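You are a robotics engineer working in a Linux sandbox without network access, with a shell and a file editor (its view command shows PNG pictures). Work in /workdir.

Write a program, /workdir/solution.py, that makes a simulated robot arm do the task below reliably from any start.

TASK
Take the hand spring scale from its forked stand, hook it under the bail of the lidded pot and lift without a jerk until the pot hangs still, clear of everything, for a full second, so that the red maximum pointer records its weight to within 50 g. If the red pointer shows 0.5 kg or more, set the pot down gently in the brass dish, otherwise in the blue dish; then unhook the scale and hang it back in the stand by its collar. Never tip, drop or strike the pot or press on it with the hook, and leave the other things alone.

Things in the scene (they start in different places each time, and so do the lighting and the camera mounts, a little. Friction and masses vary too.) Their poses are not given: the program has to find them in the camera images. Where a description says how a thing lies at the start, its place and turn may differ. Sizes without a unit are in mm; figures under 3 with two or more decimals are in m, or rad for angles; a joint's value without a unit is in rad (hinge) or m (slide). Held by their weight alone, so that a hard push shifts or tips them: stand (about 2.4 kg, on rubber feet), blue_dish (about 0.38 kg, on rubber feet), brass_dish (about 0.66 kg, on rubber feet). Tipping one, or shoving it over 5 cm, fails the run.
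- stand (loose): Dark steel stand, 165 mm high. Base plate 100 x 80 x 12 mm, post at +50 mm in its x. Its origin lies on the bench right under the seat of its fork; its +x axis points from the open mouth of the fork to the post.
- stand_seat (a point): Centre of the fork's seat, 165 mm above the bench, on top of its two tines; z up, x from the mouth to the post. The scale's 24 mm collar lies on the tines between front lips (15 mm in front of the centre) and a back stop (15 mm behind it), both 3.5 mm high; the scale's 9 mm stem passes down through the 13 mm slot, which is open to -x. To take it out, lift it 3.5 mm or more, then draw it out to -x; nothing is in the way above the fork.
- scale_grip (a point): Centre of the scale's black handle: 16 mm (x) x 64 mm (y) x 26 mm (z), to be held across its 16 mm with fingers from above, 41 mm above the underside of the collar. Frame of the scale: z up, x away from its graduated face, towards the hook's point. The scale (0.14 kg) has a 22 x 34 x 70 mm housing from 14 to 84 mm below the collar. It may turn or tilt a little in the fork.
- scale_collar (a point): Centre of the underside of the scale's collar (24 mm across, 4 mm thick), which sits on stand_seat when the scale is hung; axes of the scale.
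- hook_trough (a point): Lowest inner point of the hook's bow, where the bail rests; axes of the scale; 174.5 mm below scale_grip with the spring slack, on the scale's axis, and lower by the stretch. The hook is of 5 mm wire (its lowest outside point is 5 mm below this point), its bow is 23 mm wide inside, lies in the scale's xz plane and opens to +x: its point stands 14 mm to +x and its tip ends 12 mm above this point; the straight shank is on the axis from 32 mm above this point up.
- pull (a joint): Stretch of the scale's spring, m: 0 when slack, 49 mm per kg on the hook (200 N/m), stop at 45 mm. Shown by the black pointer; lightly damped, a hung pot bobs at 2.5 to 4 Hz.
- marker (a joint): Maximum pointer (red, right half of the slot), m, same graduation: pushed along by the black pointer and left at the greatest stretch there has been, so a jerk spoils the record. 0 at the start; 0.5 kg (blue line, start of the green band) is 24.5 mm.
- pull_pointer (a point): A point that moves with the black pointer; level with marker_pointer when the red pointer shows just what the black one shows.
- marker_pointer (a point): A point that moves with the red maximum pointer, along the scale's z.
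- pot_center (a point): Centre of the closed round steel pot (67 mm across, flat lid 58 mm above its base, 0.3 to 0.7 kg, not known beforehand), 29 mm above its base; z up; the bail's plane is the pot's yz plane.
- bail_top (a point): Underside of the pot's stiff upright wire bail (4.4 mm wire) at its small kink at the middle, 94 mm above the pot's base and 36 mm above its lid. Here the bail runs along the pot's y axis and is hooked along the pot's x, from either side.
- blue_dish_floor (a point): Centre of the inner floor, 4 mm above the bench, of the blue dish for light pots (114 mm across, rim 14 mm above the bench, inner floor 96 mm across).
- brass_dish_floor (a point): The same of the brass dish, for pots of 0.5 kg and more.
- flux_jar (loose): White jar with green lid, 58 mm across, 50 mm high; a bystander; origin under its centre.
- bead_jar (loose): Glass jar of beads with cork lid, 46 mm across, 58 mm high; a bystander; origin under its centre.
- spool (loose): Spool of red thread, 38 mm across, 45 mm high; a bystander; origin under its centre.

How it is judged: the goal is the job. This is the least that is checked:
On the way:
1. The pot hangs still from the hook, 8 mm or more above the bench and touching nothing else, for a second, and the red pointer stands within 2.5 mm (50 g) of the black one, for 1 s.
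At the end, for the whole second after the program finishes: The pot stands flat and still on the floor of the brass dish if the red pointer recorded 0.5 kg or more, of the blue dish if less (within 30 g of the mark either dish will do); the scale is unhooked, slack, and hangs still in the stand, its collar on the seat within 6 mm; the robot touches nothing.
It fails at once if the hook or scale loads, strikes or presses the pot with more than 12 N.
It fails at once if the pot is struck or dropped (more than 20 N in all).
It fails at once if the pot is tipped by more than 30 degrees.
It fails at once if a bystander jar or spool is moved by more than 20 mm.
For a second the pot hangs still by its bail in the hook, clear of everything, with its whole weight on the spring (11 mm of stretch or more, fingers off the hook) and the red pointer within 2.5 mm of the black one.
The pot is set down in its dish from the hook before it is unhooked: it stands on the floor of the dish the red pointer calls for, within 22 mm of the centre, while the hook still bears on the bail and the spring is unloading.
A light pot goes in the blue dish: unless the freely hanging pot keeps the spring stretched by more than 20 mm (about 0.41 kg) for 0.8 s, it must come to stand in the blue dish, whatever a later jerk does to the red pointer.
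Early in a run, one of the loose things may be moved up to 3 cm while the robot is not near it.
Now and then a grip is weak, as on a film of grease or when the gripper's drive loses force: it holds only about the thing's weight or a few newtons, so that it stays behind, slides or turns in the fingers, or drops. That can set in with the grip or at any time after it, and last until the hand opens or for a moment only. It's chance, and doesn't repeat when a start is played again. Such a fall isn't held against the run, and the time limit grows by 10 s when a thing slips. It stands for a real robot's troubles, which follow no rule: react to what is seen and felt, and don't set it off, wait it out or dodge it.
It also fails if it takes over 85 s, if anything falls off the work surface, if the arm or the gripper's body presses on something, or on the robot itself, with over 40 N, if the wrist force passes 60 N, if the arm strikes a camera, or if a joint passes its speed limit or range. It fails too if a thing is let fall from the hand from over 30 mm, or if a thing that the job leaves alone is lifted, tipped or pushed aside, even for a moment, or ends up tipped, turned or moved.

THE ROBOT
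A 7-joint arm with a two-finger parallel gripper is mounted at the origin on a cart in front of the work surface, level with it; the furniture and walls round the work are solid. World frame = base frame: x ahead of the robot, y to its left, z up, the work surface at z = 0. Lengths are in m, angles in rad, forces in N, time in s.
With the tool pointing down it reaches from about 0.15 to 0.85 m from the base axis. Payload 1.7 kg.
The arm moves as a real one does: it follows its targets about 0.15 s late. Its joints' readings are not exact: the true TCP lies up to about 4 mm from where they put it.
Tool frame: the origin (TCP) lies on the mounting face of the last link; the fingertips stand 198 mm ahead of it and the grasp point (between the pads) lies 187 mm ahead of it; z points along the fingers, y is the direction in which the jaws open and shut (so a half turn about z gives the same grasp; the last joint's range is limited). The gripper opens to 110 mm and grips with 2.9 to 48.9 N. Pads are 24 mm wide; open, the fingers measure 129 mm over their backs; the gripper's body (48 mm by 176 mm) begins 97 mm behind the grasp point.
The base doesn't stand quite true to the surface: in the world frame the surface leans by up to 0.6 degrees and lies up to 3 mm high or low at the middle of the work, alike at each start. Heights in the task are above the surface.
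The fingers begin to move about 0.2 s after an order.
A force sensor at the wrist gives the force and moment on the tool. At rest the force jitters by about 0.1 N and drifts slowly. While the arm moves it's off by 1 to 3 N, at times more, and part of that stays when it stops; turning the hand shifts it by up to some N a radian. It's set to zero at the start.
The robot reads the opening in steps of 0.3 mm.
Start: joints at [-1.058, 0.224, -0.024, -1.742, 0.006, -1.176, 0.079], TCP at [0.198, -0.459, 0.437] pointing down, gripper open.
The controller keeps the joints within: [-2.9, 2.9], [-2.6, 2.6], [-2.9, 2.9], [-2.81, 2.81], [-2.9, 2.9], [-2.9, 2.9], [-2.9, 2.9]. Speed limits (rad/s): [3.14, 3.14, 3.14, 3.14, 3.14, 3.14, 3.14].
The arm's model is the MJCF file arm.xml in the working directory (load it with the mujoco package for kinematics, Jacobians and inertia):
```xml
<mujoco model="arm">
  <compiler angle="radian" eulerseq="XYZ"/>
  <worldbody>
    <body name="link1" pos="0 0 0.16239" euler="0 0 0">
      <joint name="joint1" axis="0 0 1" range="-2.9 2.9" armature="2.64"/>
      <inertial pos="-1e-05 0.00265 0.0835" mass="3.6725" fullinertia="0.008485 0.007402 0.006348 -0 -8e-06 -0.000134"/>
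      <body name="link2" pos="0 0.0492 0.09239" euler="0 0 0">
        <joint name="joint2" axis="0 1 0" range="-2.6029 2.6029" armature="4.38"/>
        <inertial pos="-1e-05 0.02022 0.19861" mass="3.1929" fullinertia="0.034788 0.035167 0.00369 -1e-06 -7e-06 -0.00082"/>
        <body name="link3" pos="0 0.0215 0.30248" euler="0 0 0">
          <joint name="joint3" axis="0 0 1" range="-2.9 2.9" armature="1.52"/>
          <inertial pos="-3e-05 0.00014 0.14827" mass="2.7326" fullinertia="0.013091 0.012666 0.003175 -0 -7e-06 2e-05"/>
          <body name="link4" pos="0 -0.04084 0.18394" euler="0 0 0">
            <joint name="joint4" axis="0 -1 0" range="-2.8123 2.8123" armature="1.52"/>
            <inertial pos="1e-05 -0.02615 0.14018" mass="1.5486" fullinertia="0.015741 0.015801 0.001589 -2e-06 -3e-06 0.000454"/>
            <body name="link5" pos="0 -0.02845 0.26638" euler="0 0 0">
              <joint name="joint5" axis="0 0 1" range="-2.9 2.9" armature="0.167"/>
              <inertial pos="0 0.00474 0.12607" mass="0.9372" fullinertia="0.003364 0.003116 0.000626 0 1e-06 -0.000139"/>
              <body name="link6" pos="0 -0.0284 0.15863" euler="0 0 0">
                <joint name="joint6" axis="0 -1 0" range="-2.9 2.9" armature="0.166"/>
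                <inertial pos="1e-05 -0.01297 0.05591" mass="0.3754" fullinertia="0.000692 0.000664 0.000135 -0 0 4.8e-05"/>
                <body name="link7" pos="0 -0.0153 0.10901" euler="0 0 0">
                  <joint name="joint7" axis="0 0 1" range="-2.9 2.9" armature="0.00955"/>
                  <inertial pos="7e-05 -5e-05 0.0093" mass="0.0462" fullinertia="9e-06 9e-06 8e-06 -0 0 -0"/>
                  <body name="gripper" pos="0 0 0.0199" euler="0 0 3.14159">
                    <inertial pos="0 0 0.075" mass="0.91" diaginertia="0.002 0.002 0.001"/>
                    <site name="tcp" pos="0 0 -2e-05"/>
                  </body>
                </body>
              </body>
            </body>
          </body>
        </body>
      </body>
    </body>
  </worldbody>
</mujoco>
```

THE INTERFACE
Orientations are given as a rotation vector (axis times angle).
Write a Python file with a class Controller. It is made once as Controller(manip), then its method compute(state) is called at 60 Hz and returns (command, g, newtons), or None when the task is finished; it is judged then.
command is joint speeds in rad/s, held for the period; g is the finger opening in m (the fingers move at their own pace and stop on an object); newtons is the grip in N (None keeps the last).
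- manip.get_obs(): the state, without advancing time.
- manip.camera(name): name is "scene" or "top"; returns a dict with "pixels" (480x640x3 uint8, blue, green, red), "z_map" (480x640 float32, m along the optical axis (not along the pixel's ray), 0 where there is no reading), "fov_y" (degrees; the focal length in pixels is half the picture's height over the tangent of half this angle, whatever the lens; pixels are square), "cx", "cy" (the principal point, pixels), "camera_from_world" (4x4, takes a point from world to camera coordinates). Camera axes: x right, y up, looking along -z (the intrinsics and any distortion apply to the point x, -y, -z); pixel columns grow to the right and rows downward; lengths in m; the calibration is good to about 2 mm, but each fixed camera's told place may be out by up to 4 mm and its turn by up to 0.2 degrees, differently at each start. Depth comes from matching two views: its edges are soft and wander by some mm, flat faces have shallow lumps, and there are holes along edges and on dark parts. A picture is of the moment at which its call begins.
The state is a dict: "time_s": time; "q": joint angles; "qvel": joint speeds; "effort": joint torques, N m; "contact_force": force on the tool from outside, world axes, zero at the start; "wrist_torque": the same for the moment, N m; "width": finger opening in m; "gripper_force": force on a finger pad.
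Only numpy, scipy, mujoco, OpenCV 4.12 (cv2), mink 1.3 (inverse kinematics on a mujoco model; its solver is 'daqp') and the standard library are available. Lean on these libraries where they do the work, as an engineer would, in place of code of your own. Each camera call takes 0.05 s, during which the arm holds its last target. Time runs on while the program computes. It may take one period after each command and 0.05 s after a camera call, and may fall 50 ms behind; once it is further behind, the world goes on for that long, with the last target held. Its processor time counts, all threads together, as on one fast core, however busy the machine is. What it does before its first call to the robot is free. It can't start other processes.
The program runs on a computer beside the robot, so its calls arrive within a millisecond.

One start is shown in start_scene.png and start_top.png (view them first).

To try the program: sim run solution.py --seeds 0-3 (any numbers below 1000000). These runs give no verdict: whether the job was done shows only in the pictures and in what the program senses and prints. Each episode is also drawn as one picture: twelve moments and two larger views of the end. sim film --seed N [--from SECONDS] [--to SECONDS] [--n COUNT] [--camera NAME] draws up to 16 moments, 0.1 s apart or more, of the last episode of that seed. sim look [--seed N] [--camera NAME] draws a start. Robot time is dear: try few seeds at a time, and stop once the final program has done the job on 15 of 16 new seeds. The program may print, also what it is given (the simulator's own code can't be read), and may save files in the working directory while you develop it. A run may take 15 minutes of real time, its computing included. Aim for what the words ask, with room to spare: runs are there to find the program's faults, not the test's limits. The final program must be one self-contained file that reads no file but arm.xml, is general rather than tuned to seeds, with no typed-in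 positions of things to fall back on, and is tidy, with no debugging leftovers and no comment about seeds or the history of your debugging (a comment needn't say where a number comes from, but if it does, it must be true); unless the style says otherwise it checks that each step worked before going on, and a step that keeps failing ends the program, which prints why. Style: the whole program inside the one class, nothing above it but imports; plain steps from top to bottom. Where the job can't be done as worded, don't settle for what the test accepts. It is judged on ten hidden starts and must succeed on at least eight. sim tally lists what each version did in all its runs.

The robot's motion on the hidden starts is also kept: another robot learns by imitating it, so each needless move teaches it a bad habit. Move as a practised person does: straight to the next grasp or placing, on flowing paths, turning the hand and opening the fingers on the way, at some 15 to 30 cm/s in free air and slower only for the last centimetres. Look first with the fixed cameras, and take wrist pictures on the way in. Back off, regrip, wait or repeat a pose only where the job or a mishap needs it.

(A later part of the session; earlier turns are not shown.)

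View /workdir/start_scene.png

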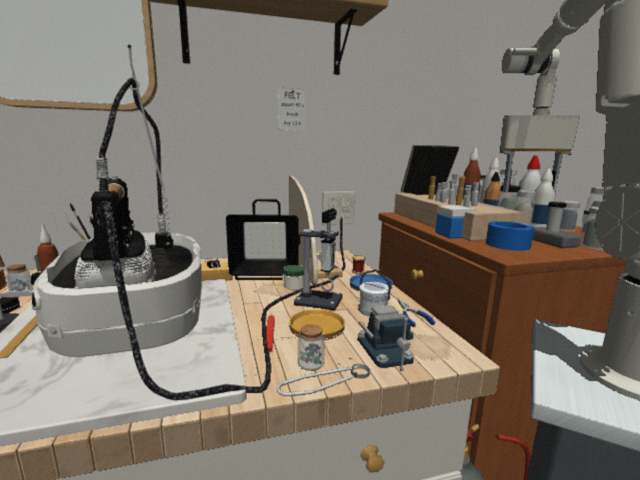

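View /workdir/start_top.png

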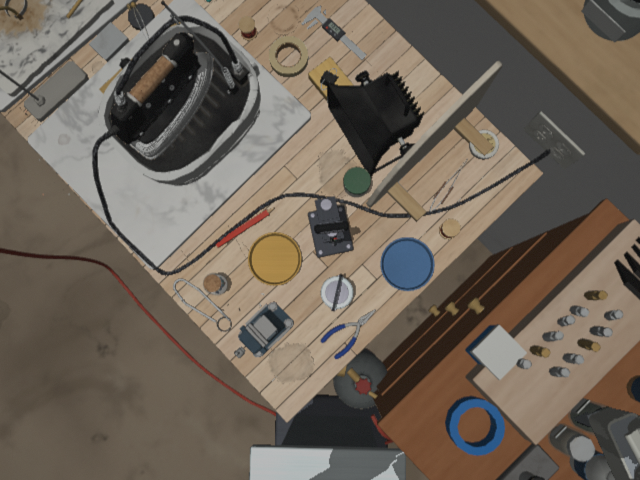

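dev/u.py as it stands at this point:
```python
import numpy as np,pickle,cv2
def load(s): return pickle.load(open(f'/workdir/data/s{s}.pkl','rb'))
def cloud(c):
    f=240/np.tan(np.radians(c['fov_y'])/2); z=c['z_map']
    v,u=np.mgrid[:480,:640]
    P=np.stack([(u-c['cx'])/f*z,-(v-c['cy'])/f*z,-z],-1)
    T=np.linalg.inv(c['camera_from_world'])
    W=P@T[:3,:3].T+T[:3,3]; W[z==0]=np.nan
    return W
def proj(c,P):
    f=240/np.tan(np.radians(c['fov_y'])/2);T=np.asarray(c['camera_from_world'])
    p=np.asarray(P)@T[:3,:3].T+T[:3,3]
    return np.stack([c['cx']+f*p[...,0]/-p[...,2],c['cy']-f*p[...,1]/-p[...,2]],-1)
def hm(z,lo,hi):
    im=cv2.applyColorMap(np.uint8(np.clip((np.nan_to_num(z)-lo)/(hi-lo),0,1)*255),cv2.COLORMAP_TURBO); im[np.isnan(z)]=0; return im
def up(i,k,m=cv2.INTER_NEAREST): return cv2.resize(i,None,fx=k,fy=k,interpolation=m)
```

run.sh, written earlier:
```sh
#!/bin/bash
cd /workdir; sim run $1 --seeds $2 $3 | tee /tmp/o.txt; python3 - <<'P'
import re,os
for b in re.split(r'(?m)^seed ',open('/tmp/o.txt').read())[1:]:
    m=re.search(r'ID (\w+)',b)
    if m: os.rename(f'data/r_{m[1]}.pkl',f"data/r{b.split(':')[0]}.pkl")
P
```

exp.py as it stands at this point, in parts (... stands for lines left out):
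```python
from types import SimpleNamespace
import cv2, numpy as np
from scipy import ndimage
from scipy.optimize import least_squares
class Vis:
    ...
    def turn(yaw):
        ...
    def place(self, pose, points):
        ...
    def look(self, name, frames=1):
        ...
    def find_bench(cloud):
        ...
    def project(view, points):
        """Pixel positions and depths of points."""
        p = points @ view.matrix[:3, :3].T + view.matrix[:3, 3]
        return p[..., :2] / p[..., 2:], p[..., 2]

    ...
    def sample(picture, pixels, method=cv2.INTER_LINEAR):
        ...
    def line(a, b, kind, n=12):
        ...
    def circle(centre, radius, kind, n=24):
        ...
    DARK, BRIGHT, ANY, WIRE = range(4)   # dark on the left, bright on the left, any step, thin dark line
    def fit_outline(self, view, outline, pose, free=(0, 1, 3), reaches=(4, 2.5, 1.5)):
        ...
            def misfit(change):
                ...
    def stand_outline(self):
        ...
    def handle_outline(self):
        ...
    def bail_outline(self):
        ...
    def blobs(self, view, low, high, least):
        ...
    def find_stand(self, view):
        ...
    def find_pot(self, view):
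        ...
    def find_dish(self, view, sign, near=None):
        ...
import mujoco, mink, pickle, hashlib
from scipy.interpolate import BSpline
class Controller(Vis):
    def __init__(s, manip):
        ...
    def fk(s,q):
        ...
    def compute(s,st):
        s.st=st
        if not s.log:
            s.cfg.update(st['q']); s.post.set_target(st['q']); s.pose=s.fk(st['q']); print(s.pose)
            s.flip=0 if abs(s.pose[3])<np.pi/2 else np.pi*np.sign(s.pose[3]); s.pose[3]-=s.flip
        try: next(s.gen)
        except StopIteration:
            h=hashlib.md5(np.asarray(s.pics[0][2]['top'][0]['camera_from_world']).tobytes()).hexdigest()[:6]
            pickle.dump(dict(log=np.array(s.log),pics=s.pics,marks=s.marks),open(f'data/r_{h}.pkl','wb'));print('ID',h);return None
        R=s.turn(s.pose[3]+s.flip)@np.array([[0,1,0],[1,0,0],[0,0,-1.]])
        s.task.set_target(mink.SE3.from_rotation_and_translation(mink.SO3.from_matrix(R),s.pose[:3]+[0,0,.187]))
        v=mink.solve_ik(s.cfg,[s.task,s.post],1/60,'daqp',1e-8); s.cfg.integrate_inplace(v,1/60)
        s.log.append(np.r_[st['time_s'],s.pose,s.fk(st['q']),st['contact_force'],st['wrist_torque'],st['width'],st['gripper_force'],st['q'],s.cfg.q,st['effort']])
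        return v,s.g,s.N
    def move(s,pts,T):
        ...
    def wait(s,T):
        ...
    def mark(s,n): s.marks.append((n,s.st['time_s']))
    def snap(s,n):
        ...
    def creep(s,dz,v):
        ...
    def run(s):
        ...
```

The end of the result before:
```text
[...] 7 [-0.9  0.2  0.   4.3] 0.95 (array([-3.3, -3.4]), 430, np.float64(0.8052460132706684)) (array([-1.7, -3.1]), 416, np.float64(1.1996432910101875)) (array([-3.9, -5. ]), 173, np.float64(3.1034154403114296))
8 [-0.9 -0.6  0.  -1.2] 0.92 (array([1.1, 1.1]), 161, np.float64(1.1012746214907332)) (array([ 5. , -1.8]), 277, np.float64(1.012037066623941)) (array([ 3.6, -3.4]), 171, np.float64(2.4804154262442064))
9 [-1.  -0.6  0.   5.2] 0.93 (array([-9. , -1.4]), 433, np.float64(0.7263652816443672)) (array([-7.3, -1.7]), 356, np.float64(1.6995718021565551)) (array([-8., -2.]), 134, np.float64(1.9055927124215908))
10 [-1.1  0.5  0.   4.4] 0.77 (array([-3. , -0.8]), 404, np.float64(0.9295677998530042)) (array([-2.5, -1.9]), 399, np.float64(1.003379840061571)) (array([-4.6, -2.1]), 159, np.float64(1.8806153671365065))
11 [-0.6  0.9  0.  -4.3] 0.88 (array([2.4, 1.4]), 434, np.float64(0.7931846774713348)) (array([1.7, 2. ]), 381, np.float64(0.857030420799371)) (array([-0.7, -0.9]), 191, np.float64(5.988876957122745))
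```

```bash
cd /workdir; rm -f grab.py exp.py; cat > solution.py <<'E'
from collections import deque
from types import SimpleNamespace

import cv2
import mink
import mujoco
import numpy as np
from scipy import ndimage
from scipy.optimize import least_squares


class Controller:
    """Weighs the pot with the spring scale, sorts it into a dish and hangs the scale back.

    A pose is (x, y, height above the bench, yaw). The hand's pose is that of its grasp point, with
    the jaws along its x; the scale's pose is that of the centre of its handle. The steps are
    generators that yield once per control period. The top camera finds the things, and the scene
    camera, which the arm does not hide them from, finds each again just before it is needed.
    """

    DT = 1 / 60
    GRASP_POINT = 0.187       # ahead of the TCP
    HUNG = 0.206              # height of the handle while the collar is on its seat
    TROUGH = 0.1745           # the hook's trough below the handle, spring slack
    BAIL = 0.094              # underside of the bail above the pot's base
    DISH_FLOOR = 0.004
    SPRING = 200.0            # N/m

    OPENING = 0.042
    GRIP = 40.0               # N
    GRIP_DEPTH = 0.015        # grasp point below the handle's centre, so that the pads cover the handle
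    OVER_LIPS = 0.0065        # lift that takes the collar over the fork's lips
    UNDER_BAIL = 0.0185       # trough below the bail while the hook's point passes through
    STANDOFF = 0.03           # hook in front of the bail before and after it passes through
    CARRY = 0.025             # pot above the bench on the way to its dish

    DARK, BRIGHT, STEP, WIRE = range(4)   # edges: dark on the left, bright on the left, either, thin dark line

    def __init__(self, manip):
        cv2.setNumThreads(1)
        self.manip = manip
        model = mujoco.MjModel.from_xml_path("arm.xml")
        self.commanded, self.measured = mink.Configuration(model), mink.Configuration(model)
        self.tool_task = mink.FrameTask("tcp", "site", position_cost=1.0, orientation_cost=1.0)
        self.elbow_task = mink.PostureTask(model, [0, 0, 0.01, 0, 0, 0, 0], gain=0.05)
        self.limits = [mink.ConfigurationLimit(model, min_distance_from_limits=0.03),
                       mink.VelocityLimit(model, {f"joint{n}": 2.2 for n in range(1, 8)})]
        self.frames = {}                  # per camera: the 4x4 matrix from bench coordinates to its world
        self.bench = np.zeros(3)          # the bench's world z is bench @ (x, y, 1)
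        self.felt = deque(maxlen=120)     # latest (force, moment, hand height)
        self.opening, self.newtons = self.OPENING, self.GRIP
        self.weight = None
        self.steps = self.run()

    def compute(self, state):
        self.state = state
        self.felt.append(np.r_[state["contact_force"], state["wrist_torque"], self.hand_pose(state)[2]])
        try:
            next(self.steps)
        except StopIteration:
            return None
        except RuntimeError as reason:
            print(f"Giving up: {reason}.")
            return None
        rotation = mink.SO3.from_matrix(self.turn(self.target[3]) @ [[0, -1, 0], [-1, 0, 0], [0, 0, -1]])
        tcp = self.target[:3] + [0, 0, self.GRASP_POINT + self.bench @ [*self.target[:2], 1]]
        self.tool_task.set_target(mink.SE3.from_rotation_and_translation(rotation, tcp))
        speeds = mink.solve_ik(self.commanded, [self.tool_task, self.elbow_task], self.DT, "daqp",
                               damping=1e-8, limits=self.limits)
        self.commanded.integrate_inplace(speeds, self.DT)
        return speeds, self.opening, self.newtons

    # ---------------------------------------------------------------- the job

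    def run(self):
        self.survey()
        yield from self.go_to_stand()
        for _ in range(3):
            yield from self.take_scale()
            yield from self.go_to_pot()
            done = (yield from self.weigh_pot()) and (yield from self.deliver_pot())
            yield from self.return_to_stand()
            yield from self.hang_scale()
            if done:
                break
            print("The grip gave way; taking the scale afresh.")
        yield from self.move([(self.target + [0, 0, 0.065, 0], 0.15)])
        if not done:
            raise RuntimeError("the scale keeps slipping in the fingers")
        print("Done.")

    def survey(self):
        """Finds the stand, the scale, the pot and the dishes before the arm moves."""
        for _ in range(3):
            top = self.look("top", 3)
            self.stand, self.pot = self.find_stand(top), self.find_pot(top)
            self.dishes = {name: self.find_dish([top], name, top.eye, 0.45) for name in ("blue", "brass")}
            things = {"stand": self.stand, "pot": self.pot, **self.dishes}
            missing = [name for name, pose in things.items() if pose is None]
            if not missing:
                break
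        else:
            raise RuntimeError(f"not found in the top picture: {', '.join(missing)}")
        handle, _ = self.fit_outline(top, self.handle_outline(), self.stand + [0, 0, self.HUNG, 0], (3, 2, 1.5))
        self.scale = handle
        self.off_slot = np.clip(self.local(self.stand, handle[:3])[1], -0.002, 0.002)

        seen = self.locate(self.look("scene", 2), self.stand_shape, self.stand, 0.016, "stand")
        self.shift_frame("scene", seen - self.stand)
        self.bench = np.mean([frame[2, [0, 1, 3]] for frame in self.frames.values()], axis=0)
        self.commanded.update(self.state["q"])
        self.elbow_task.set_target(self.state["q"])
        self.target = self.hand_pose(self.state)

    def go_to_stand(self):
        """Swings over to just above the handle, and there lines the cameras up with the hand."""
        start, above = self.target, self.scale + [0, 0, 0.04, 0]
        rise = np.array([0, 0, 0.07, 0])
        yield from self.move([(start + 0.04 * (above - start) + rise, 0.25),
                              (start + 0.9 * (above - start) + 0.6 * rise, 0.3), (above, 0.2)], blend=0.7)
        view = self.look("scene", 2)
        offset = self.locate(view, self.hand_shape, view.hand, 0.016, "hand") - view.hand
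        for name in self.frames:
            self.shift_frame(name, offset)
        stand = self.locate(view, self.stand_shape, self.stand, 0.04, "stand")
        self.scale = self.locate(view, self.housing_shape, self.scale + stand - self.stand, 0.004, "scale") - offset
        self.stand, self.pot = stand - offset, self.pot - offset

    def take_scale(self):
        """Grips the handle and lifts the collar over the lips; grips again if the scale stays behind."""
        for _ in range(4):
            yield from self.grip_handle()
            view = self.look("scene", 2)
            self.stand = self.locate(view, self.stand_shape, self.stand, 0.008, "stand")
            self.pot = self.locate(view, self.pot_shape, self.pot, 0.04, "pot")
            seated = self.find_scale(view, self.scale)
            self.height_error = seated[2] - self.HUNG
            self.scale = np.r_[seated[:2], self.HUNG, view.hand[3]]
            self.held = self.held_at_first = self.local(view.hand, self.scale[:3])
            self.seat = self.offset(np.r_[self.scale[:3], self.stand[3]], y=-self.off_slot)
            if self.grip_is_firm():
                yield from self.carry([(self.offset(self.seat, z=self.OVER_LIPS), 0.03)], blend=0.25)
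                yield from self.wait(0.1)
                self.off_slot = 0.0
                if self.grip_is_firm() and self.measure_slip(self.look("scene")) < 0.003:
                    return
            print("The scale stayed behind; gripping again.")
            yield from self.move([(np.r_[self.target[:2], view.hand[2], self.target[3]], 0.02)], blend=0.25)
            yield from self.release()
            self.scale = np.r_[self.target[:2], self.HUNG, self.target[3]]
        raise RuntimeError("the fingers do not hold the scale")

    def grip_handle(self):
        """Closes lightly at first, and gives way if that presses the collar against the fork."""
        grasp = np.r_[self.scale[:2], self.HUNG - self.GRIP_DEPTH, self.scale[3]]
        lined_up = np.r_[grasp[:2], max(self.target[2] - 0.012, grasp[2]), grasp[3]]
        if not (yield from self.move([(lined_up, 0.1), (grasp, 0.09)], blend=0.35, stop=self.bump(8))):
            raise RuntimeError("the fingers met something on the way down to the handle")
        zero = self.feel(10)
        self.newtons = 8.0
        for _ in range(150):
            self.opening = max(self.opening - 0.07 * self.DT, 0.0)
            push = self.side_force(zero, 0.21)
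            self.target = self.target + self.give_way(push, 0.4, 0.003)
            if self.opening == 0 and self.state["width"] < 0.0175 and np.linalg.norm(push) < 0.8:
                break
            yield
        self.newtons = self.GRIP
        yield from self.wait(0.25)

    def go_to_pot(self):
        """Draws the scale out of the fork and brings the hook's point in front of the bail."""
        self.pot[3] = self.hooking_yaw()
        if not (yield from self.carry(self.route()[1:], stop=self.bump(8))):
            raise RuntimeError("the scale met something on the way to the pot")

    def weigh_pot(self):
        """Hooks the bail, lifts the pot and lets it hang still. False if the grip gave way."""
        for _ in range(3):
            view = self.look("scene", 2)
            self.pot = self.locate(view, self.pot_shape, self.pot, 0.036, "pot")
            if self.measure_slip(view) > 0.004 or not self.grip_is_firm():
                return False
            under = self.under_bail()
            if (yield from self.carry([(self.offset(under, x=-0.022), 0.05), (under, 0.045)], 0.3, self.bump(3))):
                yield from self.wait(0.5)
                self.tare = self.feel(18)
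                lifted = yield from self.lift_pot()
                if lifted:
                    yield from self.wait_until_still()
                view = self.look("scene", 2)
                slipped = self.measure_slip(view) > 0.004 or not self.grip_is_firm()
                if lifted and not slipped:
                    self.weight = self.load(60) / 9.81
                    self.views = [self.look("top"), view]
                    return True
                yield from self.carry([(self.under_bail(self.scale_pose()), 0.03)])
                if slipped:
                    self.pot[:2] = self.scale_pose()[:2]
                    return False
            print("The hook did not take the bail; trying again.")
            yield from self.carry([(self.offset(under, x=-self.STANDOFF), 0.05)], blend=0.3)
        raise RuntimeError("the hook does not take the bail")

    def lift_pot(self):
        """Stretches the spring slowly, following the bail's side pull, until the pot is off the bench."""
        taut = self.pot[2] + self.BAIL + self.TROUGH - self.held[2]
        speed, rising = 0.0, True
        while rising or speed > 0:
            load, rise = self.load(12), self.feel(12)[6] - taut
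            if rise - load / self.SPRING > 0.0105 or load > 9 or not self.grip_is_firm():
                rising = False
            wanted = np.interp(self.target[2] - taut, [0.006, 0.011], [0.022, 0.01]) if rising else 0.0
            speed += np.clip(wanted - speed, -0.03 * self.DT, 0.1 * self.DT)
            self.target = self.target + [0, 0, speed * self.DT, 0]
            if rise < 0.012:
                self.target += self.give_way(self.side_force(self.tare, 0.35), 0.06 + 0.04 * load, 0.015)
            yield
        return 2.0 < self.load(12) < 9 and self.grip_is_firm()

    def wait_until_still(self):
        """Holds until the wrist has felt no swing for well over a second."""
        yield from self.wait(1.5)
        for _ in range(600):
            moments = ndimage.uniform_filter1d(np.array(self.felt)[-78:, 3:5], 6, axis=0)
            if np.linalg.norm(moments.std(axis=0)) < 0.008:
                return
            yield
        raise RuntimeError("the pot does not stop swinging")

    def deliver_pot(self):
        """Sets the hanging pot down in the dish its weight calls for. False if the grip gave way first."""
        name = "brass" if self.weight + 0.008 >= 0.5 else "blue"   # lift-off carries the red pointer a little further
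        print(f"The pot weighs {self.weight:.3f} kg: {name} dish.")
        dish = self.find_dish(self.views, name, self.dishes[name], 0.045)
        if dish is None:
            raise RuntimeError(f"the {name} dish is no longer to be seen")
        start, stretch = self.scale_pose(), self.weight * 9.81 / self.SPRING
        slack = np.r_[dish[:2], self.DISH_FLOOR + self.BAIL + self.TROUGH, start[3]]
        landing = self.offset(slack, z=stretch)
        over = self.offset(landing, z=self.CARRY - self.DISH_FLOOR)

        # The long blend spans two swings of the pot on the hook, so that it arrives without swinging.
        legs = [(np.r_[start[:2], over[2:]], 0.025), (over, 0.15), (self.offset(landing, z=0.012), 0.022),
                (self.offset(landing, z=-0.004), 0.018), (slack, 0.035), (self.offset(slack, z=-self.UNDER_BAIL), 0.05)]
        arrived = yield from self.carry(legs, 1.15, lambda: self.feel(1)[6] + self.held[2] > landing[2] + 0.003
                                        and self.load(15) < self.weight * 9.81 - 1.5)
        if not arrived:
            self.measure_slip(self.look("scene", 2))
        self.pot = np.r_[self.scale_pose()[:2], self.DISH_FLOOR, start[3]]
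        self.pot = self.locate(self.look("scene"), self.pot_shape, self.pot, 0.024, "pot")
        in_dish = np.linalg.norm(self.pot[:2] - dish[:2]) < 0.018
        if not arrived:
            self.pot[2] *= in_dish
            yield from self.carry([(self.under_bail(), 0.03)])
        return in_dish

    def return_to_stand(self):
        """Backs the hook out of the bail and brings the scale in front of the fork."""
        view = self.look("scene", 2)
        self.measure_slip(view)
        moved = self.locate(view, self.stand_shape, self.stand, 0.036, "stand") - self.stand
        if np.linalg.norm(moved) > 0.004:
            self.stand, self.seat = self.stand + moved, self.seat + moved
        poses, speeds = zip(*self.route()[::-1])
        legs = [(poses[0], 0.06), *zip(poses[1:-2], speeds), (self.offset(poses[-1], x=-0.046), 0.06)]
        if not (yield from self.carry(legs, stop=self.bump(6))):
            raise RuntimeError("the scale caught on something on the way back to the stand")

    def hang_scale(self):
        """Slides the stem into the slot, seats the collar, lets go and checks that the scale hangs there."""
        over = self.offset(self.seat, z=self.OVER_LIPS)
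        for _ in range(4):
            self.measure_slip(self.look("scene", 2))
            self.held = np.where(abs(self.held - self.held_at_first) < 0.002, self.held_at_first, self.held)
            zero = self.feel(5)

            def steer():
                sideways = self.turn(over[3])[:2, 1]
                return self.give_way(sideways * (sideways @ self.side_force(zero, 0.21)), 0.3, 0.006)

            legs = [(self.offset(over, x=-0.036), 0.05), (self.offset(over, x=-0.022), 0.025), (over, 0.045)]
            entered = yield from self.carry(legs, 0.3, lambda: np.linalg.norm(self.side_force(zero, 0.21)) > 3, steer)
            over = self.offset(over, y=self.local(over, self.scale_pose()[:3])[1])
            if not entered:
                print("The stem met the fork; trying again.")
                over = over + 15 * steer()
                yield from self.carry([(self.offset(over, x=-0.046), 0.05)], blend=0.2)
                continue
            yield from self.carry([(self.offset(over, z=-self.OVER_LIPS), 0.018)], 0.25, self.bump(6))
            yield from self.release()
            self.scale = self.find_scale(self.look("scene", 2), self.seat)
            miss = self.local(self.seat, self.scale[:3])
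            if np.hypot(*miss[:2]) < 0.0045 and abs(miss[2] - self.height_error) < 0.0025:
                return
            print("The collar is not on its seat; hanging the scale again.")
            yield from self.grip_handle()
            self.measure_slip(self.look("scene", 2))
            yield from self.carry([(np.r_[self.scale[:2], over[2:]], 0.02), (self.offset(over, x=-0.046), 0.05)], 0.25)
        raise RuntimeError("the scale does not go back on its seat")

    def release(self):
        self.opening = self.OPENING
        for _ in range(90):
            if self.state["width"] > self.OPENING - 0.003:
                return
            yield
        raise RuntimeError("the fingers do not open")

    # ---------------------------------------------------------------- paths and motion

    def hooking_yaw(self):
        """Of the bail's two sides, the one that needs less turning and keeps the last joint in range."""
        bearings = np.array([np.arctan2(p[1], p[0]) for p in (self.target, self.pot, *self.dishes.values())])
        wrist = self.commanded.q[6] + bearings[1:] - bearings[0] + self.target[3]
        yaws = [yaw for yaw in self.pot[3] + np.pi * np.arange(-2, 3) if abs(wrist - yaw).max() < 2.75]
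        return min(yaws, key=lambda yaw: abs(yaw - self.target[3]))

    def under_bail(self, where=None):
        """The scale's pose with the slack hook hanging free beneath the bail."""
        x, y, _, yaw = self.pot if where is None else where
        return np.array([x, y, self.pot[2] + self.BAIL - self.UNDER_BAIL + self.TROUGH, yaw])

    def route(self):
        """The scale's legs from above its seat to the front of the bail, over the bail if that is in the way."""
        start = self.offset(self.seat, z=self.OVER_LIPS)
        end = self.offset(self.under_bail(), x=-self.STANDOFF)
        clear = self.offset(start, x=-0.05, z=0.014)
        crosses = self.local(self.pot, clear[:3])[0] > -self.STANDOFF
        high = self.offset(end, x=-0.004, z=0.046 if crosses else 0.008)
        return [(start, 0.03), (self.offset(start, x=-0.042), 0.07), (clear, 0.08),
                (self.offset(clear, x=-0.004, z=high[2] - clear[2]), 0.18), (high, 0.2), (end, 0.1)]

    def carry(self, legs, blend=0.5, stop=None, steer=None):
        """A move whose legs end in poses of the held scale."""
        legs = [(self.offset(pose, *-self.held), speed) for pose, speed in legs]
        return (yield from self.move(legs, blend, stop, steer))

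    def move(self, legs, blend=0.5, stop=None, steer=None):
        """Follows (pose, speed) legs in one flow, rounded over `blend` seconds. False if `stop` cut it short."""
        poses = np.array([self.target] + [pose for pose, _ in legs])
        steps = np.diff(poses, axis=0)
        durations = np.maximum(np.linalg.norm(steps[:, :3], axis=1) / [speed for _, speed in legs], abs(steps[:, 3]) / 1.5)
        times = np.r_[0, np.cumsum(durations + 1e-6)]
        ticks = np.arange(-blend / 2, times[-1] + blend / 2 + self.DT, self.DT)
        path = np.column_stack([np.interp(ticks, times, column) for column in poses.T])
        window = np.hanning(2 * round(blend / 2 / self.DT) + 1)
        drift = np.zeros(4)
        for pose in ndimage.convolve1d(path, window / window.sum(), axis=0, mode="nearest"):
            if stop and stop():
                return False
            if steer:
                drift += steer()
            self.target = pose + drift
            yield
        return True

    def wait(self, seconds):
        for _ in range(round(seconds / self.DT)):
            yield

    def hand_pose(self, state):
        self.measured.update(state["q"])
        tool = self.measured.get_transform_frame_to_world("tcp", "site").as_matrix()
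        x, y, z = tool[:3, 3] + self.GRASP_POINT * tool[:3, 2]
        return np.array([x, y, z - self.bench @ [x, y, 1], np.arctan2(-tool[1, 1], -tool[0, 1])])

    def scale_pose(self):
        return self.offset(self.target, *self.held)

    @staticmethod
    def turn(yaw):
        c, s = np.cos(yaw), np.sin(yaw)
        return np.array([[c, -s, 0], [s, c, 0], [0, 0, 1]])

    def place(self, pose, points):
        return np.asarray(points) @ self.turn(pose[3]).T + pose[:3]

    def local(self, pose, points):
        return (points - pose[:3]) @ self.turn(pose[3])

    def offset(self, pose, x=0.0, y=0.0, z=0.0):
        return np.r_[self.place(pose, [x, y, z]), pose[3]]

    # ---------------------------------------------------------------- touch

    def feel(self, periods):
        """Mean force, moment and hand height over the last few periods."""
        return np.mean(list(self.felt)[-periods:], axis=0)

    def load(self, periods):
        """The weight on the hook, N."""
        return self.tare[2] - self.feel(periods)[2]

    def side_force(self, zero, lever):
        """Level force at `lever` below the wrist, from the moment, which is far less noisy than the force."""
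        moment = self.feel(3)[3:5] - zero[3:5]
        return np.array([-moment[1], moment[0]]) / lever

    def give_way(self, push, slack, gain):
        """One period's step along a level force that exceeds `slack` newtons."""
        size = np.linalg.norm(push) + 1e-9
        return np.r_[push / size * np.clip(gain * (size - slack), 0, 0.008) * self.DT, 0, 0]

    def bump(self, newtons):
        """A test for whether the force has changed by more than so much from now."""
        zero = self.feel(10)[:3]
        return lambda: np.linalg.norm(self.feel(5)[:3] - zero) > newtons

    def grip_is_firm(self):
        return 0.013 < self.state["width"] < 0.019 and self.state["gripper_force"] > 0.5 * self.GRIP

    # ---------------------------------------------------------------- pictures

    def look(self, name, count=1):
        """The mean of a few pictures, with a point in bench coordinates per pixel and the hand's pose."""
        states, shots = zip(*[(self.manip.get_obs(), self.manip.camera(name)) for _ in range(count)])
        image = sum(shot["pixels"].astype(np.float32) for shot in shots) / count
        readings = sum((shot["z_map"] > 0).astype(np.float32) for shot in shots)
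        depth = sum(shot["z_map"] for shot in shots) / np.where(readings > 0, readings, np.float32("nan"))
        camera = shots[0]
        focal = len(depth) / 2 / np.tan(np.radians(camera["fov_y"]) / 2)
        lens = np.array([[focal, 0, -camera["cx"], 0], [0, -focal, -camera["cy"], 0], [0, 0, -1, 0], [0, 0, 0, 1]])
        matrix = lens @ camera["camera_from_world"]
        rows, columns = np.indices(depth.shape, np.float32)
        rays = cv2.merge([columns * depth, rows * depth, depth])
        if name not in self.frames:
            self.frames[name] = self.find_bench(cv2.transform(rays[::4, ::4], np.linalg.inv(matrix)[:3]))
        matrix = matrix @ self.frames[name]
        back = np.linalg.inv(matrix)[:3]
        return SimpleNamespace(image=image, depth=depth, matrix=matrix, eye=back[:, 3], cloud=cv2.transform(rays, back),
                               hand=self.hand_pose({"q": np.mean([state["q"] for state in states], axis=0)}))

    @staticmethod
    def find_bench(cloud):
        """Fits the bench's plane; returns the 4x4 matrix from (x, y, height above it) to the world."""
        points = cloud.reshape(-1, 3)
        reach = np.hypot(points[:, 0], points[:, 1])
        points = points[(abs(points[:, 2]) < 0.015) & (reach > 0.25) & (reach < 0.85)]
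        terms = np.c_[points[:, :2], np.ones(len(points))]
        plane = np.array([0, 0, np.median(points[:, 2])])
        for band in (0.007, 0.005, 0.004, 0.004):
            near = abs(terms @ plane - points[:, 2]) < band
            plane = np.linalg.lstsq(terms[near], points[near, 2], rcond=None)[0]
        matrix = np.eye(4)
        matrix[2, [0, 1, 3]] = plane
        return matrix

    def shift_frame(self, name, error):
        """Takes a level error out of all that a camera sees from now on."""
        self.frames[name][:, 3] += self.frames[name][:, :2] @ error[:2]

    @staticmethod
    def project(view, points):
        """Pixel positions and depths of points."""
        rays = points @ view.matrix[:3, :3].T + view.matrix[:3, 3]
        return rays[..., :2] / rays[..., 2:], rays[..., 2]

    @staticmethod
    def sample(picture, pixels, method=cv2.INTER_LINEAR):
        return cv2.remap(picture, pixels.astype(np.float32), None, method, borderMode=cv2.BORDER_REPLICATE)

    # ---------------------------------------------------------------- finding things from above

    @staticmethod
    def patches(view, low, high):
        """The points and colours of each connected patch of the picture within a band of heights."""
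        height = view.cloud[..., 2]
        mask = cv2.morphologyEx(np.uint8((height > low) & (height < high)), cv2.MORPH_OPEN, np.ones((3, 3)))
        labels, _ = ndimage.label(mask)
        for label, box in enumerate(ndimage.find_objects(labels), 1):
            inside = labels[box] == label
            yield view.cloud[box][inside], view.image[box][inside]

    def find_stand(self, view):
        """The stand is a plate at the fork's height, with the handle across one end and air all round."""
        x, y = np.mgrid[-0.04:0.081:0.005, -0.045:0.046:0.005].reshape(2, -1)
        handle = (abs(x) < 0.006) & (abs(y) < 0.028)
        plate = (x > 0.018) & (x < 0.061) & (abs(y) < 0.017)
        air = ((abs(y) > 0.027) & (abs(x) > 0.022)) | (x > 0.068) | (abs(y) > 0.038)
        yaws = np.radians(np.arange(-180, 180, 5))
        turned = np.array([np.c_[x, y, np.where(handle, 0.217, 0.165)] @ self.turn(yaw).T for yaw in yaws])
        best, guess = 1.7, None
        for points, _ in self.patches(view, 0.155, 0.175):
            for back in (0.03, 0.034, 0.038, 0.042) if 120 < len(points) < 1200 else ():
                origins = np.c_[points[:, :2].mean(axis=0) - back * np.c_[np.cos(yaws), np.sin(yaws)], 0 * yaws]
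                pixels, depth = self.project(view, turned + origins[:, None])
                beyond = self.sample(view.depth, pixels, cv2.INTER_NEAREST) - depth
                score = ((abs(beyond[:, handle]) < 0.015).mean(axis=1) + (abs(beyond[:, plate]) < 0.012).mean(axis=1)
                         + (beyond[:, air] > 0.05).mean(axis=1))
                if score.max() > best:
                    best, guess = score.max(), np.r_[origins[score.argmax()], yaws[score.argmax()]]
        if guess is None:
            return None
        starts = [self.offset(self.offset(guess, x=0.036) + [0, 0, 0, turn], x=-0.036) for turn in (0, -0.15, 0.15)]
        pose, share = max((self.fit_outline(view, self.stand_outline(), start, (5, 3, 1.5)) for start in starts),
                          key=lambda fit: fit[1])
        return pose if share > 0.6 else None

    def find_pot(self, view):
        """The pot is a grey disc at the lid's height with the dark line of the bail across it."""
        bail = self.bail_outline()
        outline = np.vstack([bail, self.circle((0, 0, 0.056), 0.0325, self.STEP, 36)])
        grey = cv2.GaussianBlur(cv2.cvtColor(view.image, cv2.COLOR_BGR2GRAY), None, 1.2)
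        best, pot = 0.4, None
        for points, colours in self.patches(view, 0.045, 0.1):
            radius = cv2.minEnclosingCircle(points[:, :2] * 1000)[1] / 1000
            colour = np.median(colours, axis=0)
            if len(points) < 500 or not 0.03 < radius < 0.045 or colour.min() < 0.75 * colour.max():
                continue
            guesses = [np.r_[points[:, :2].mean(axis=0), 0, yaw] for yaw in np.radians(np.arange(-90, 90, 3))]
            pixels, _ = self.project(view, np.array([self.place(guess, bail[:, :3]) for guess in guesses]))
            guess = guesses[self.sample(grey, pixels).mean(axis=1).argmin()]
            pose, share = self.fit_outline(view, outline, guess, (2, 1.5))
            if share > best:
                best, pot = share, pose
        return pot

    def find_dish(self, views, name, near, reach):
        """The dish is a disc of its colour at bench level. Each view votes for what it can see there."""
        cell, half = 0.003, reach + 0.07
        x, y = np.mgrid[near[0] - half:near[0] + half:cell, near[1] - half:near[1] + half:cell]
        votes = np.zeros(x.shape, np.float32)
        for view, trust in zip(views, (1.0, 0.5)):
            pixels, _ = self.project(view, np.dstack([x, y, np.full_like(x, 0.011)]))
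            blue, green, red = cv2.split(self.sample(view.image, pixels))
            visible = abs(self.sample(view.cloud, pixels, cv2.INTER_NEAREST)[..., 2] - 0.005) < 0.016
            coloured = np.minimum(green, red) > 1.55 * blue if name == "brass" else blue > 1.25 * red
            votes += trust * visible * np.where(coloured, 1, -1)
        radius = np.hypot(*np.mgrid[-23:24, -23:24]) * cell
        disc = np.clip((0.057 - radius) / cell, -1, 1) * (radius < 0.069)
        score = cv2.filter2D(votes, -1, disc / abs(disc).sum()) * (np.hypot(x - near[0], y - near[1]) < reach)
        at = score.argmax()
        return np.array([x.flat[at], y.flat[at], 0, 0]) if score.flat[at] > 0.15 else None

    def fit_outline(self, view, outline, pose, reaches, free=(0, 1, 3)):
        """Snaps an outline to the picture's edges, searching `reaches` pixels to each side in turn.

        Returns the pose and the share of the outline that lies on an edge.
        """
        axes, index = np.eye(4)[list(free)], np.arange(len(outline))
        points, tangents, kinds = outline[:, :3], outline[:, 3:6], outline[:, 6].astype(int)
        for reach in reaches:
            pixels, _ = self.project(view, self.place(pose, points))
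            along = self.project(view, self.place(pose, points + 1e-3 * tangents))[0] - pixels
            right = along[:, ::-1] * [-1, 1] / np.linalg.norm(along, axis=1, keepdims=True)
            across = np.arange(-reach - 1.5, reach + 1.51, 0.125)
            colour = self.sample(view.image, pixels[:, None] + across[:, None] * right[:, None], cv2.INTER_CUBIC)
            step, grey = colour[:, 18:-6] - colour[:, 6:-18], colour.mean(axis=2)
            wire = np.minimum(grey[:, 24:], grey[:, :-24]) - grey[:, 12:-12]
            response = np.array([step.mean(axis=2), -step.mean(axis=2), abs(step).mean(axis=2), wire])[kinds, index]
            peak = response.argmax(axis=1)
            weight = np.clip(response[index, peak] / 15, 0, 1) * (peak > 0) * (peak < response.shape[1] - 1)
            edges = pixels + across[12 + peak, None] * right

            def misfit(change):
                gap = self.project(view, self.place(pose + change @ axes, points))[0] - edges
                return np.r_[weight * (gap * right).sum(axis=1), change @ axes * [100, 100, 100, 3]]

            fit = least_squares(misfit, np.zeros(len(axes)), loss="cauchy", f_scale=reach / 4, x_scale="jac", ftol=1e-3)
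            pose = pose + fit.x @ axes
        return pose, np.mean((weight > 0.4) & (abs(fit.fun[index]) < 0.7 * weight))

    @staticmethod
    def line(start, end, kind, count):
        """Outline samples (point, tangent, kind of edge) along a segment."""
        return np.c_[np.linspace(start, end, count), np.tile([*np.subtract(end, start), kind], (count, 1))]

    @staticmethod
    def circle(centre, radius, kind, count):
        a = np.linspace(0, 2 * np.pi, count, endpoint=False)
        return np.c_[centre + radius * np.c_[np.cos(a), np.sin(a), 0 * a], -np.sin(a), np.cos(a), 0 * a, 0 * a + kind]

    def stand_outline(self):
        """The base plate, the far end of the top plate and the bright cap of the post."""
        return np.vstack([self.line((-0.028, -0.04, 0.012), (0.064, -0.04, 0.012), self.DARK, 20),
                          self.line((0.064, 0.04, 0.012), (-0.028, 0.04, 0.012), self.DARK, 20),
                          self.line((-0.032, 0.036, 0.004), (-0.032, -0.036, 0.004), self.DARK, 16),
                          self.line((0.042, -0.02, 0.165), (0.06, -0.02, 0.165), self.DARK, 6),
                          self.line((0.063, -0.017, 0.165), (0.063, 0.017, 0.165), self.DARK, 8),
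                          self.line((0.06, 0.02, 0.165), (0.042, 0.02, 0.165), self.DARK, 6),
                          self.circle((0.05, 0, 0.167), 0.0105, self.BRIGHT, 24)])

    def handle_outline(self):
        return np.vstack([self.line((0.008, -0.027, 0.001), (0.008, 0.027, 0.001), self.DARK, 16),
                          self.line((-0.008, 0.027, 0.001), (-0.008, -0.027, 0.001), self.DARK, 16),
                          self.line((-0.004, -0.032, 0.004), (0.004, -0.032, 0.004), self.DARK, 4),
                          self.line((0.004, 0.032, 0.004), (-0.004, 0.032, 0.004), self.DARK, 4)])

    def bail_outline(self):
        a = np.linspace(0.55, np.pi - 0.55, 24)
        return np.c_[0 * a, 0.037 * np.cos(a), 0.056 + 0.038 * np.sin(a), 0 * a, -np.sin(a), np.cos(a), 0 * a + self.WIRE]

    # ---------------------------------------------------------------- finding things again from the side

    def locate(self, view, shape, pose, reach, name, drops=(0.0,)):
        """Shifts a shape by up to `reach` (and down by one of `drops`) so that the depth points lie on it."""
        points = view.cloud[(abs(view.cloud[..., 0] - pose[0]) < 0.13) & (abs(view.cloud[..., 1] - pose[1]) < 0.13)]
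        points = self.local(pose, points[points[:, 2] > 0.018]).astype(np.float32)
        points = points[shape(points) < reach + max(drops) + 0.006]
        grid = np.arange(-reach, reach + 1e-6, 0.004)
        shifts = np.float32(np.meshgrid(grid, grid, np.negative(drops))).reshape(3, -1).T
        gaps = shape(points[::len(points) // 250 + 1] - shifts[:, None])
        shift = shifts[(np.exp(-(gaps / 0.003) ** 2) - (gaps < -0.005)).sum(axis=1).argmax()]
        points = points[abs(shape(points - shift)) < 0.007] - shift
        if len(points) < 80:
            raise RuntimeError(f"the {name} is not where it should be")
        fit = least_squares(lambda xy: shape(points - [*xy, 0]), [0, 0], loss="cauchy", f_scale=0.002,
                            x_scale=0.003, ftol=1e-4)
        return self.offset(pose, *(shift + [*fit.x, 0]))

    def find_scale(self, view, near):
        """The scale's place from the depth of its housing, and its height from the housing's black end caps."""
        pose = self.locate(view, self.housing_shape, near, 0.012, "scale", np.arange(-0.008, 0.043, 0.002))
        corners = np.array([(0.011, -0.017), (0.011, 0.017), (-0.011, 0.017), (-0.011, -0.017)])
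        sight = self.local(pose, view.eye)[:2]
        lines = []
        for a, b in zip(corners, np.roll(corners, -1, axis=0)):
            width = np.linalg.det([sight / np.linalg.norm(sight), b - a])
            if width > 0.006:
                a, b, count = 0.85 * a + 0.15 * b, 0.15 * a + 0.85 * b, round(width / 0.002)
                lines += [self.line((*a, -0.058), (*b, -0.058), self.DARK, count),
                          self.line((*a, -0.122), (*b, -0.122), self.BRIGHT, count)]
        return self.fit_outline(view, np.vstack(lines), pose, (4, 1.5), free=(2,))[0]

    def measure_slip(self, view):
        """Updates where the scale sits in the hand; returns how far it has slid down since it was gripped."""
        if self.state["width"] < 0.005:
            raise RuntimeError("the scale has dropped out of the fingers")
        seen = self.find_scale(view, self.offset(view.hand, *self.held))
        self.held = self.local(view.hand, seen[:3] - [0, 0, self.height_error])
        return self.held_at_first[2] - self.held[2]

    @staticmethod
    def solid(*excesses):
        """Signed distance to a solid, from how far a point lies outside each pair of its faces."""
        return np.sqrt(sum(np.maximum(e, 0) ** 2 for e in excesses)) + np.minimum(np.maximum.reduce(excesses), 0)

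    def pot_shape(self, points):
        x, y, z = np.moveaxis(points, -1, 0)
        return self.solid(np.hypot(x, y) - 0.031, abs(z - 0.029) - 0.029)

    def housing_shape(self, points):
        x, y, z = np.moveaxis(points, -1, 0)
        return self.solid(abs(x) - 0.011, abs(y) - 0.017, abs(z + 0.09) - 0.035)

    def stand_shape(self, points):
        """The post, the top plate and the housing of the scale, should it hang there."""
        x, y, z = np.moveaxis(points, -1, 0)
        return np.minimum.reduce([self.solid(np.hypot(x - 0.05, y) - 0.008, abs(z - 0.085) - 0.075),
                                  self.solid(abs(x - 0.0185) - 0.0445, abs(y) - 0.02, abs(z - 0.162) - 0.003),
                                  self.housing_shape(points - np.float32([0, 0, self.HUNG]))])

    def hand_shape(self, points):
        """The gripper's body, with its rounded edges, and the two fingers."""
        x, y, z = np.moveaxis(points, -1, 0)
        finger = abs(abs(x) - self.state["width"] / 2 - 0.005)
        return np.minimum(self.solid(abs(x) - 0.08, abs(y) - 0.016, abs(z - 0.142) - 0.037) - 0.008,
                          self.solid(finger - 0.005, abs(y) - 0.012, abs(z - 0.04) - 0.051))
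E
cat > dev/logger.py <<'E'

import pickle, hashlib, time
Base = Controller
class Controller(Base):
    WEAK = None
    def __init__(s, m):
        outer = s; s.log=[]; s.pics=[]; s.marks=[]; s.notes=[]
        class W:
            def get_obs(_): return m.get_obs()
            def camera(_, n):
                o=m.get_obs(); c=m.camera(n); outer.pics.append((n,o,c)); return c
        super().__init__(W())
        for n in 'go_to_stand take_scale go_to_pot weigh_pot lift_pot wait_until_still deliver_pot return_to_stand hang_scale release'.split():
            def wrap(f=getattr(s,n),n=n):
                def g(*a,**k):
                    s.marks.append((n,s.state['time_s'])); return f(*a,**k)
                return g
            setattr(s,n,wrap())
    def note(s,t): s.notes.append(f"{s.state['time_s']:.1f} {t}")
    def locate(s,view,shape,pose,reach,name,*a):
        r=super().locate(view,shape,pose,reach,name,*a)
        if not a: s.note(f'{name}{((r-pose)[:2]*1e3).round(1)}')
        return r
    def find_dish(s,v,name,near,reach):
        r=super().find_dish(v,name,near,reach)
        if len(v)>1 and r is not None: s.note(f'dish{((r-near)[:2]*1e3).round(1)}')
        return r
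    def measure_slip(s,v):
        r=super().measure_slip(v); s.note(f'held{((s.held-s.held_at_first)*1e3).round(1)}'); return r
    def compute(s, st):
        try: r=super().compute(st)
        except Exception:
            import traceback; traceback.print_exc(); r=None
        if r is not None:
            s.log.append(np.r_[st['time_s'],s.target,s.hand_pose(st),st['contact_force'],st['wrist_torque'],st['width'],st['gripper_force'],st['q'],s.commanded.q,st['effort']])
            return r
        print(' | '.join(s.notes)); print(' '.join(f'{n}@{t:.1f}' for n,t in s.marks))
        h=hashlib.md5(np.asarray(s.pics[0][2]['camera_from_world']).tobytes()).hexdigest()[:6]
        s.manip.camera('scene'); s.manip.camera('top')
        P=[(n,o,{**c,'z_map':np.uint16(c['z_map'].clip(0,6)*1e4)}) for n,o,c in (s.pics if len(s.pics)<41 else s.pics[:5]+s.pics[-35:])]
        pickle.dump(dict(log=np.array(s.log),pics=P,marks=s.marks,vars={k:v for k,v in vars(s).items() if k in('frames','bench','stand','seat','pot','weight','tare','held','height_error','dishes','scale')}),open(f'data/r_{h}.pkl','wb'));print('ID',h)
E
cat > dev/t.sh <<'E'
#!/bin/bash
cd /workdir; cat solution.py dev/logger.py $2 > trial.py; dev/run.sh trial.py $1
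E
chmod +x dev/t.sh; cat > dev/o1.py <<'E'
import sys,time;sys.path[:0]=['.','dev']
from u import *
from solution import Controller
np.set_printoptions(precision=1,suppress=True,linewidth=200);K=np.array([1e3,1e3,1e3,57.3])
class M:
    def __init__(s,d): s.d=d;s.i=0
    def camera(s,n): s.i+=1;return s.d[n][s.i%3]
    def get_obs(s): return s.d['st']
for s in range(12):
    d=load(s);C=Controller(M(d));C.state=d['st'];t=time.process_time();C.survey();t1=time.process_time()-t
    w=C.look('scene',2);E=[];t=time.process_time()
    for a in np.arange(8)*np.pi/4:
        o=np.array([np.cos(a),np.sin(a),0,0])*.033
        E.append(np.r_[(C.locate(w,C.stand_shape,C.stand+o,.04,'')-C.stand)[:2],(C.locate(w,C.pot_shape,C.pot+o,.04,'')-C.pot)[:2]])
    t2=(time.process_time()-t)/16
    Z=np.array([(C.find_scale(C.look('scene'),C.scale+[0,0,z,0])-C.scale) for z in (0,.01,.03)])*1e3
    print(s,C.stand*K,(C.scale-C.stand)*K,np.mean(E,0)*1e3,np.ptp(E,axis=0).max().round(4),Z[0,:2],Z[:,2],[((C.find_dish([w],n,p,.045)-p)*K)[:2] for n,p in C.dishes.items()],round(t1,2),round(t2,3))
E
python3 dev/o1.py
```

```text
0 [591.4   8.6   0.  -11. ] [ -0.4   0.4 206.    2.5] [0.5 0.  1.6 2.5] 0.0001 [-0.1  0.5] [-0.6 -0.7 10.5] [array([2., 2.]), array([ 8., -1.])] 0.1 0.004
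1 [644.2  62.9   0.  -13.8] [  0.1  -0.6 206.   -3.6] [0.2 0.2 2.5 1. ] 0.0001 [-1.3  1. ] [-0.5 21.7 -0.6] [array([-1.,  5.]), array([ 5., -4.])] 0.09 0.004
2 [666.   43.2   0.    8.3] [ -0.2   0.9 206.   -5. ] [ 0.4  0.3 -2.1  2.8] 0.0004 [-0.6 -1.1] [-0.8 -0.5 -0.9] [array([2., 2.]), array([8., 2.])] 0.09 0.004
3 [611.5  63.    0.  -15.4] [ -0.8   0.9 206.   -5.8] [ 0.4  0.4 -1.8  1.8] 0.0002 [ 0.  -0.1] [-1.2 -0.9 -1.1] [array([-1.,  5.]), array([-1., -1.])] 0.1 0.004
4 [683.2  51.    0.   11. ] [  0.2  -2.2 206.   -3.6] [0.6 0.2 0.5 0.8] 0.0002 [-0.9  2.4] [-0.9 -1.  -1. ] [array([2., 5.]), array([ 2., -4.])] 0.09 0.004
5 [704.6  74.6   0.  -27.3] [ -0.2   1.  206.   -6. ] [-0.  -0.2 -4.  -1.2] 0.0001 [-0.2 -0.4] [-0.8 -0.7 11.7] [array([-1.,  2.]), array([8., 2.])] 0.1 0.004
6 [652.5  34.    0.   22.5] [ -0.4   0.2 206.    0.3] [ 0.6  0.4 -0.3  1.9] 0.0002 [1.  0.5] [-0.6 10.4 10.6] [array([-1.,  2.]), array([ 2., -1.])] 0.11 0.004
7 [708.1  49.8   0.  -12.9] [ -0.1   0.2 206.    4.2] [-0.  -0.  -0.8  0.5] 0.0001 [0.1 0.8] [-1.2 -1.  -1. ] [array([-7., 11.]), array([ 2., -1.])] 0.1 0.004
8 [631.   31.2   0.   15.7] [ -0.2  -0.4 206.   -1.4] [-0.1  0.2 -3.6  3.6] 0.0005 [-0.7  0.7] [ 0.  -0.1  0.1] [array([-1.,  2.]), array([ 2., -4.])] 0.1 0.004
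9 [660.3  38.    0.   18.2] [ -0.4  -0.3 206.    5.1] [-0.4 -0.2 -0.8  1.5] 0.0002 [1.1 0.8] [-1.  -1.  -0.8] [array([-1.,  2.]), array([-1.,  2.])] 0.11 0.004
10 [667.   47.6   0.   -5.3] [ -0.4   0.1 206.    4.4] [0.2 0.  0.2 1.4] 0.0002 [0.7 0.3] [-0.5 -0.6 -0.6] [array([2., 8.]), array([ 2., -1.])] 0.11 0.004
11 [662.3  54.9   0.  -10.3] [  0.1   0.7 206.   -4.3] [ 0.1  0.3  0.5 -0.5] 0.0002 [-0.8 -0.2] [-1.4 -1.4  9.1] [array([-1.,  2.]), array([ 2., -4.])] 0.1 0.004
```

```bash
cd /workdir; python3 - <<'E'
s=open('solution.py').read()
a=s.index("        corners = np.array([(0.011");b=s.index("    def measure_slip")
s=s[:a]+'''        x, y, _ = self.local(pose, view.eye)
        angles = np.arctan2(y, x) + np.linspace(-0.8, 0.8, 15)
        facing = np.c_[np.cos(angles), np.sin(angles), 0 * angles]
        facing /= (abs(facing[:, :2]) / [0.011, 0.017]).max(axis=1, keepdims=True)
        rises = np.arange(-0.015, 0.028, 0.00025)

        def brightness(z):
            pixels, _ = self.project(view, self.place(pose, facing + np.outer(rises + z, [0, 0, 1])[:, None]))
            return self.sample(view.image, pixels, cv2.INTER_CUBIC).mean(axis=(1, 2))

        upper, lower = brightness(-0.0605) - brightness(-0.057), brightness(-0.1205) - brightness(-0.124)
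        return self.offset(pose, z=rises[(upper.clip(0) * lower.clip(0)).argmax()])

'''+s[b:]
s=s.replace("reaches, free=(0, 1, 3))","reaches)").replace("np.eye(4)[list(free)]","np.eye(4)[[0, 1, 3]]").replace("np.zeros(len(axes))","np.zeros(3)")
open('solution.py','w').write(s)
E
python3 dev/o1.py | cut -c 70-140; dev/t.sh 3-5
```

```text
5] 0.0001 [-0.1  0.5] [0.3 0.2 1. ] [array([2., 2.]), array([ 8., -1.])
 ] 0.0001 [-1.3  1. ] [ 0.3  1.  -0.3] [array([-1.,  5.]), array([ 5., 
  2.8] 0.0004 [-0.6 -1.1] [-0.3 -0.  -0.2] [array([2., 2.]), array([8.,
  1.8] 0.0002 [ 0.  -0.1] [ 0.  -0.3 -0.2] [array([-1.,  5.]), array([-
8] 0.0002 [-0.9  2.4] [-0.2 -0.3 -0.3] [array([2., 5.]), array([ 2., -4
 -1.2] 0.0001 [-0.2 -0.4] [ 0.3  0.  -0. ] [array([-1.,  2.]), array([8
  1.9] 0.0002 [1.  0.5] [0. 1. 1.] [array([-1.,  2.]), array([ 2., -1.]
  0.5] 0.0001 [0.1 0.8] [0. 0. 0.] [array([-7., 11.]), array([ 2., -1.]
  3.6] 0.0005 [-0.7  0.7] [0.5 0.2 0.5] [array([-1.,  2.]), array([ 2.,
  1.5] 0.0002 [1.1 0.8] [-0.5 -0.3 -0.3] [array([-1.,  2.]), array([-1.
.4] 0.0002 [0.7 0.3] [0. 0. 0.] [array([2., 8.]), array([ 2., -1.])] 0.
5 -0.5] 0.0002 [-0.8 -0.2] [-0.7 -0.8 -0.8] [array([-1.,  2.]), array([
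seed 3: ran (33.04 s, 0.06 s of it while the program computed)
  peaks (forces smoothed over 0.04 s; joint_speed as a share of its limit): {'wrist_N': 8.32, 'joint_speed': 0.54}
  printed:
    The scale stayed behind; gripping again.
    The pot weighs 0.674 kg: brass dish.
    Done.
    0.0 stand[-1.4  5.9] | 3.6 hand[-0.1 -1.7] | 3.6 stand[0.6 0.1] | 3.6 scale[ 0.3 -0.7] | 5.6 stand[-0.2 -0.5] | 5.6 pot[-19.1   1.2] | 7.6 stand[0.1 0. ] | 7.6 pot[-0.8  0.2] | 8.3 held[-0.4  0.5  0.3] | 11.5 pot[-0.  -0.1] | 11.5 held[ 0.3 -2.  -1.2] | 19.9 held[ 0.7 -1.7 -1.5] | 19.9 dish[-1. -1.] | 25.2 pot[-0.7 -1.2] | 25.2 held[-0.2 -1.4 -1. ] | 25.2 stand[-0.1 -0.3] | 27.9 held[-0.2  0.1  0. ]
    go_to_stand@0.0 take_scale@3.6 release@5.9 go_to_pot@8.3 weigh_pot@11.5 lift_pot@13.0 wait_until_still@18.4 deliver_pot@19.9 return_to_stand@25.2 hang_scale@27.9 release@30.2
    ID a91ec8
seed 4: ran (31.39 s, 0.06 s of it while the program computed)
  peaks (forces smoothed over 0.04 s; joint_speed as a share of its limit): {'wrist_N': 8.21, 'joint_speed': 0.25}
  printed:
    The pot weighs 0.673 kg: brass dish.
    Done.
    0.0 stand[ 3.4 -2. ] | 3.8 hand[-1.9  3. ] | 3.8 stand[-0.6 -0.2] | 3.8 scale[-0.5  2.5] | 5.7 stand[0.3 0.3] | 5.7 pot[-8.2 16.3] | 6.4 held[-0.7 -0.1  0. ] | 9.6 pot[-0.4  0.2] | 9.6 held[-1.  0. -1.] | 18.1 held[-1.  -0.2 -0.7] | 18.1 dish[ 2. -4.] | 23.3 pot[0.2 2.9] | 23.3 held[-0.9  0.8 -0.2] | 23.3 stand[-0.6 -0.7] | 26.2 held[-1.   0.3  0.3]
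    go_to_stand@0.0 take_scale@3.8 go_to_pot@6.4 weigh_pot@9.6 lift_pot@11.2 wait_until_still@16.6 deliver_pot@18.1 return_to_stand@23.3 hang_scale@26.2 release@28.5
    ID bc5975
seed 5: ran (30.3 s, 0.05 s of it while the program computed)
  peaks (forces smoothed over 0.04 s; joint_speed as a share of its limit): {'wrist_N': 5.59, 'joint_speed': 0.52}
  printed:
    The pot weighs 0.412 kg: blue dish.
    Done.
    0.0 stand[ 5.6 -1.4] | 3.9 hand[-0.7  1. ] | 3.9 stand[ 0.2 -0.5] | 3.9 scale[-0.2 -1.2] | 5.8 stand[0.1 0.1] | 5.8 pot[-4.3 -1.5] | 6.5 held[-0.2  0.2  0. ] | 9.9 pot[0.7 0.2] | 9.9 held[-1.6  0.8 -2.2] | 16.9 held[-1.1  0.7 -1.7] | 16.9 dish[ 20. -16.] | 21.7 pot[0.9 0.3] | 21.7 held[ 0.9  0.8 -0.5] | 21.7 stand[-0.1 -0. ] | 25.1 held[-1.3  0.3 -0.2]
    go_to_stand@0.0 take_scale@3.9 go_to_pot@6.5 weigh_pot@9.9 lift_pot@11.6 wait_until_still@15.4 deliver_pot@16.9 return_to_stand@21.7 hang_scale@25.1 release@27.4
    ID 1324b1
seed 3 drawn, picture: /workdir/pics/film_16_3.png
seed 4 drawn, picture: /workdir/pics/film_16_4.png
seed 5 drawn, picture: /workdir/pics/film_16_5.png
3 run
```

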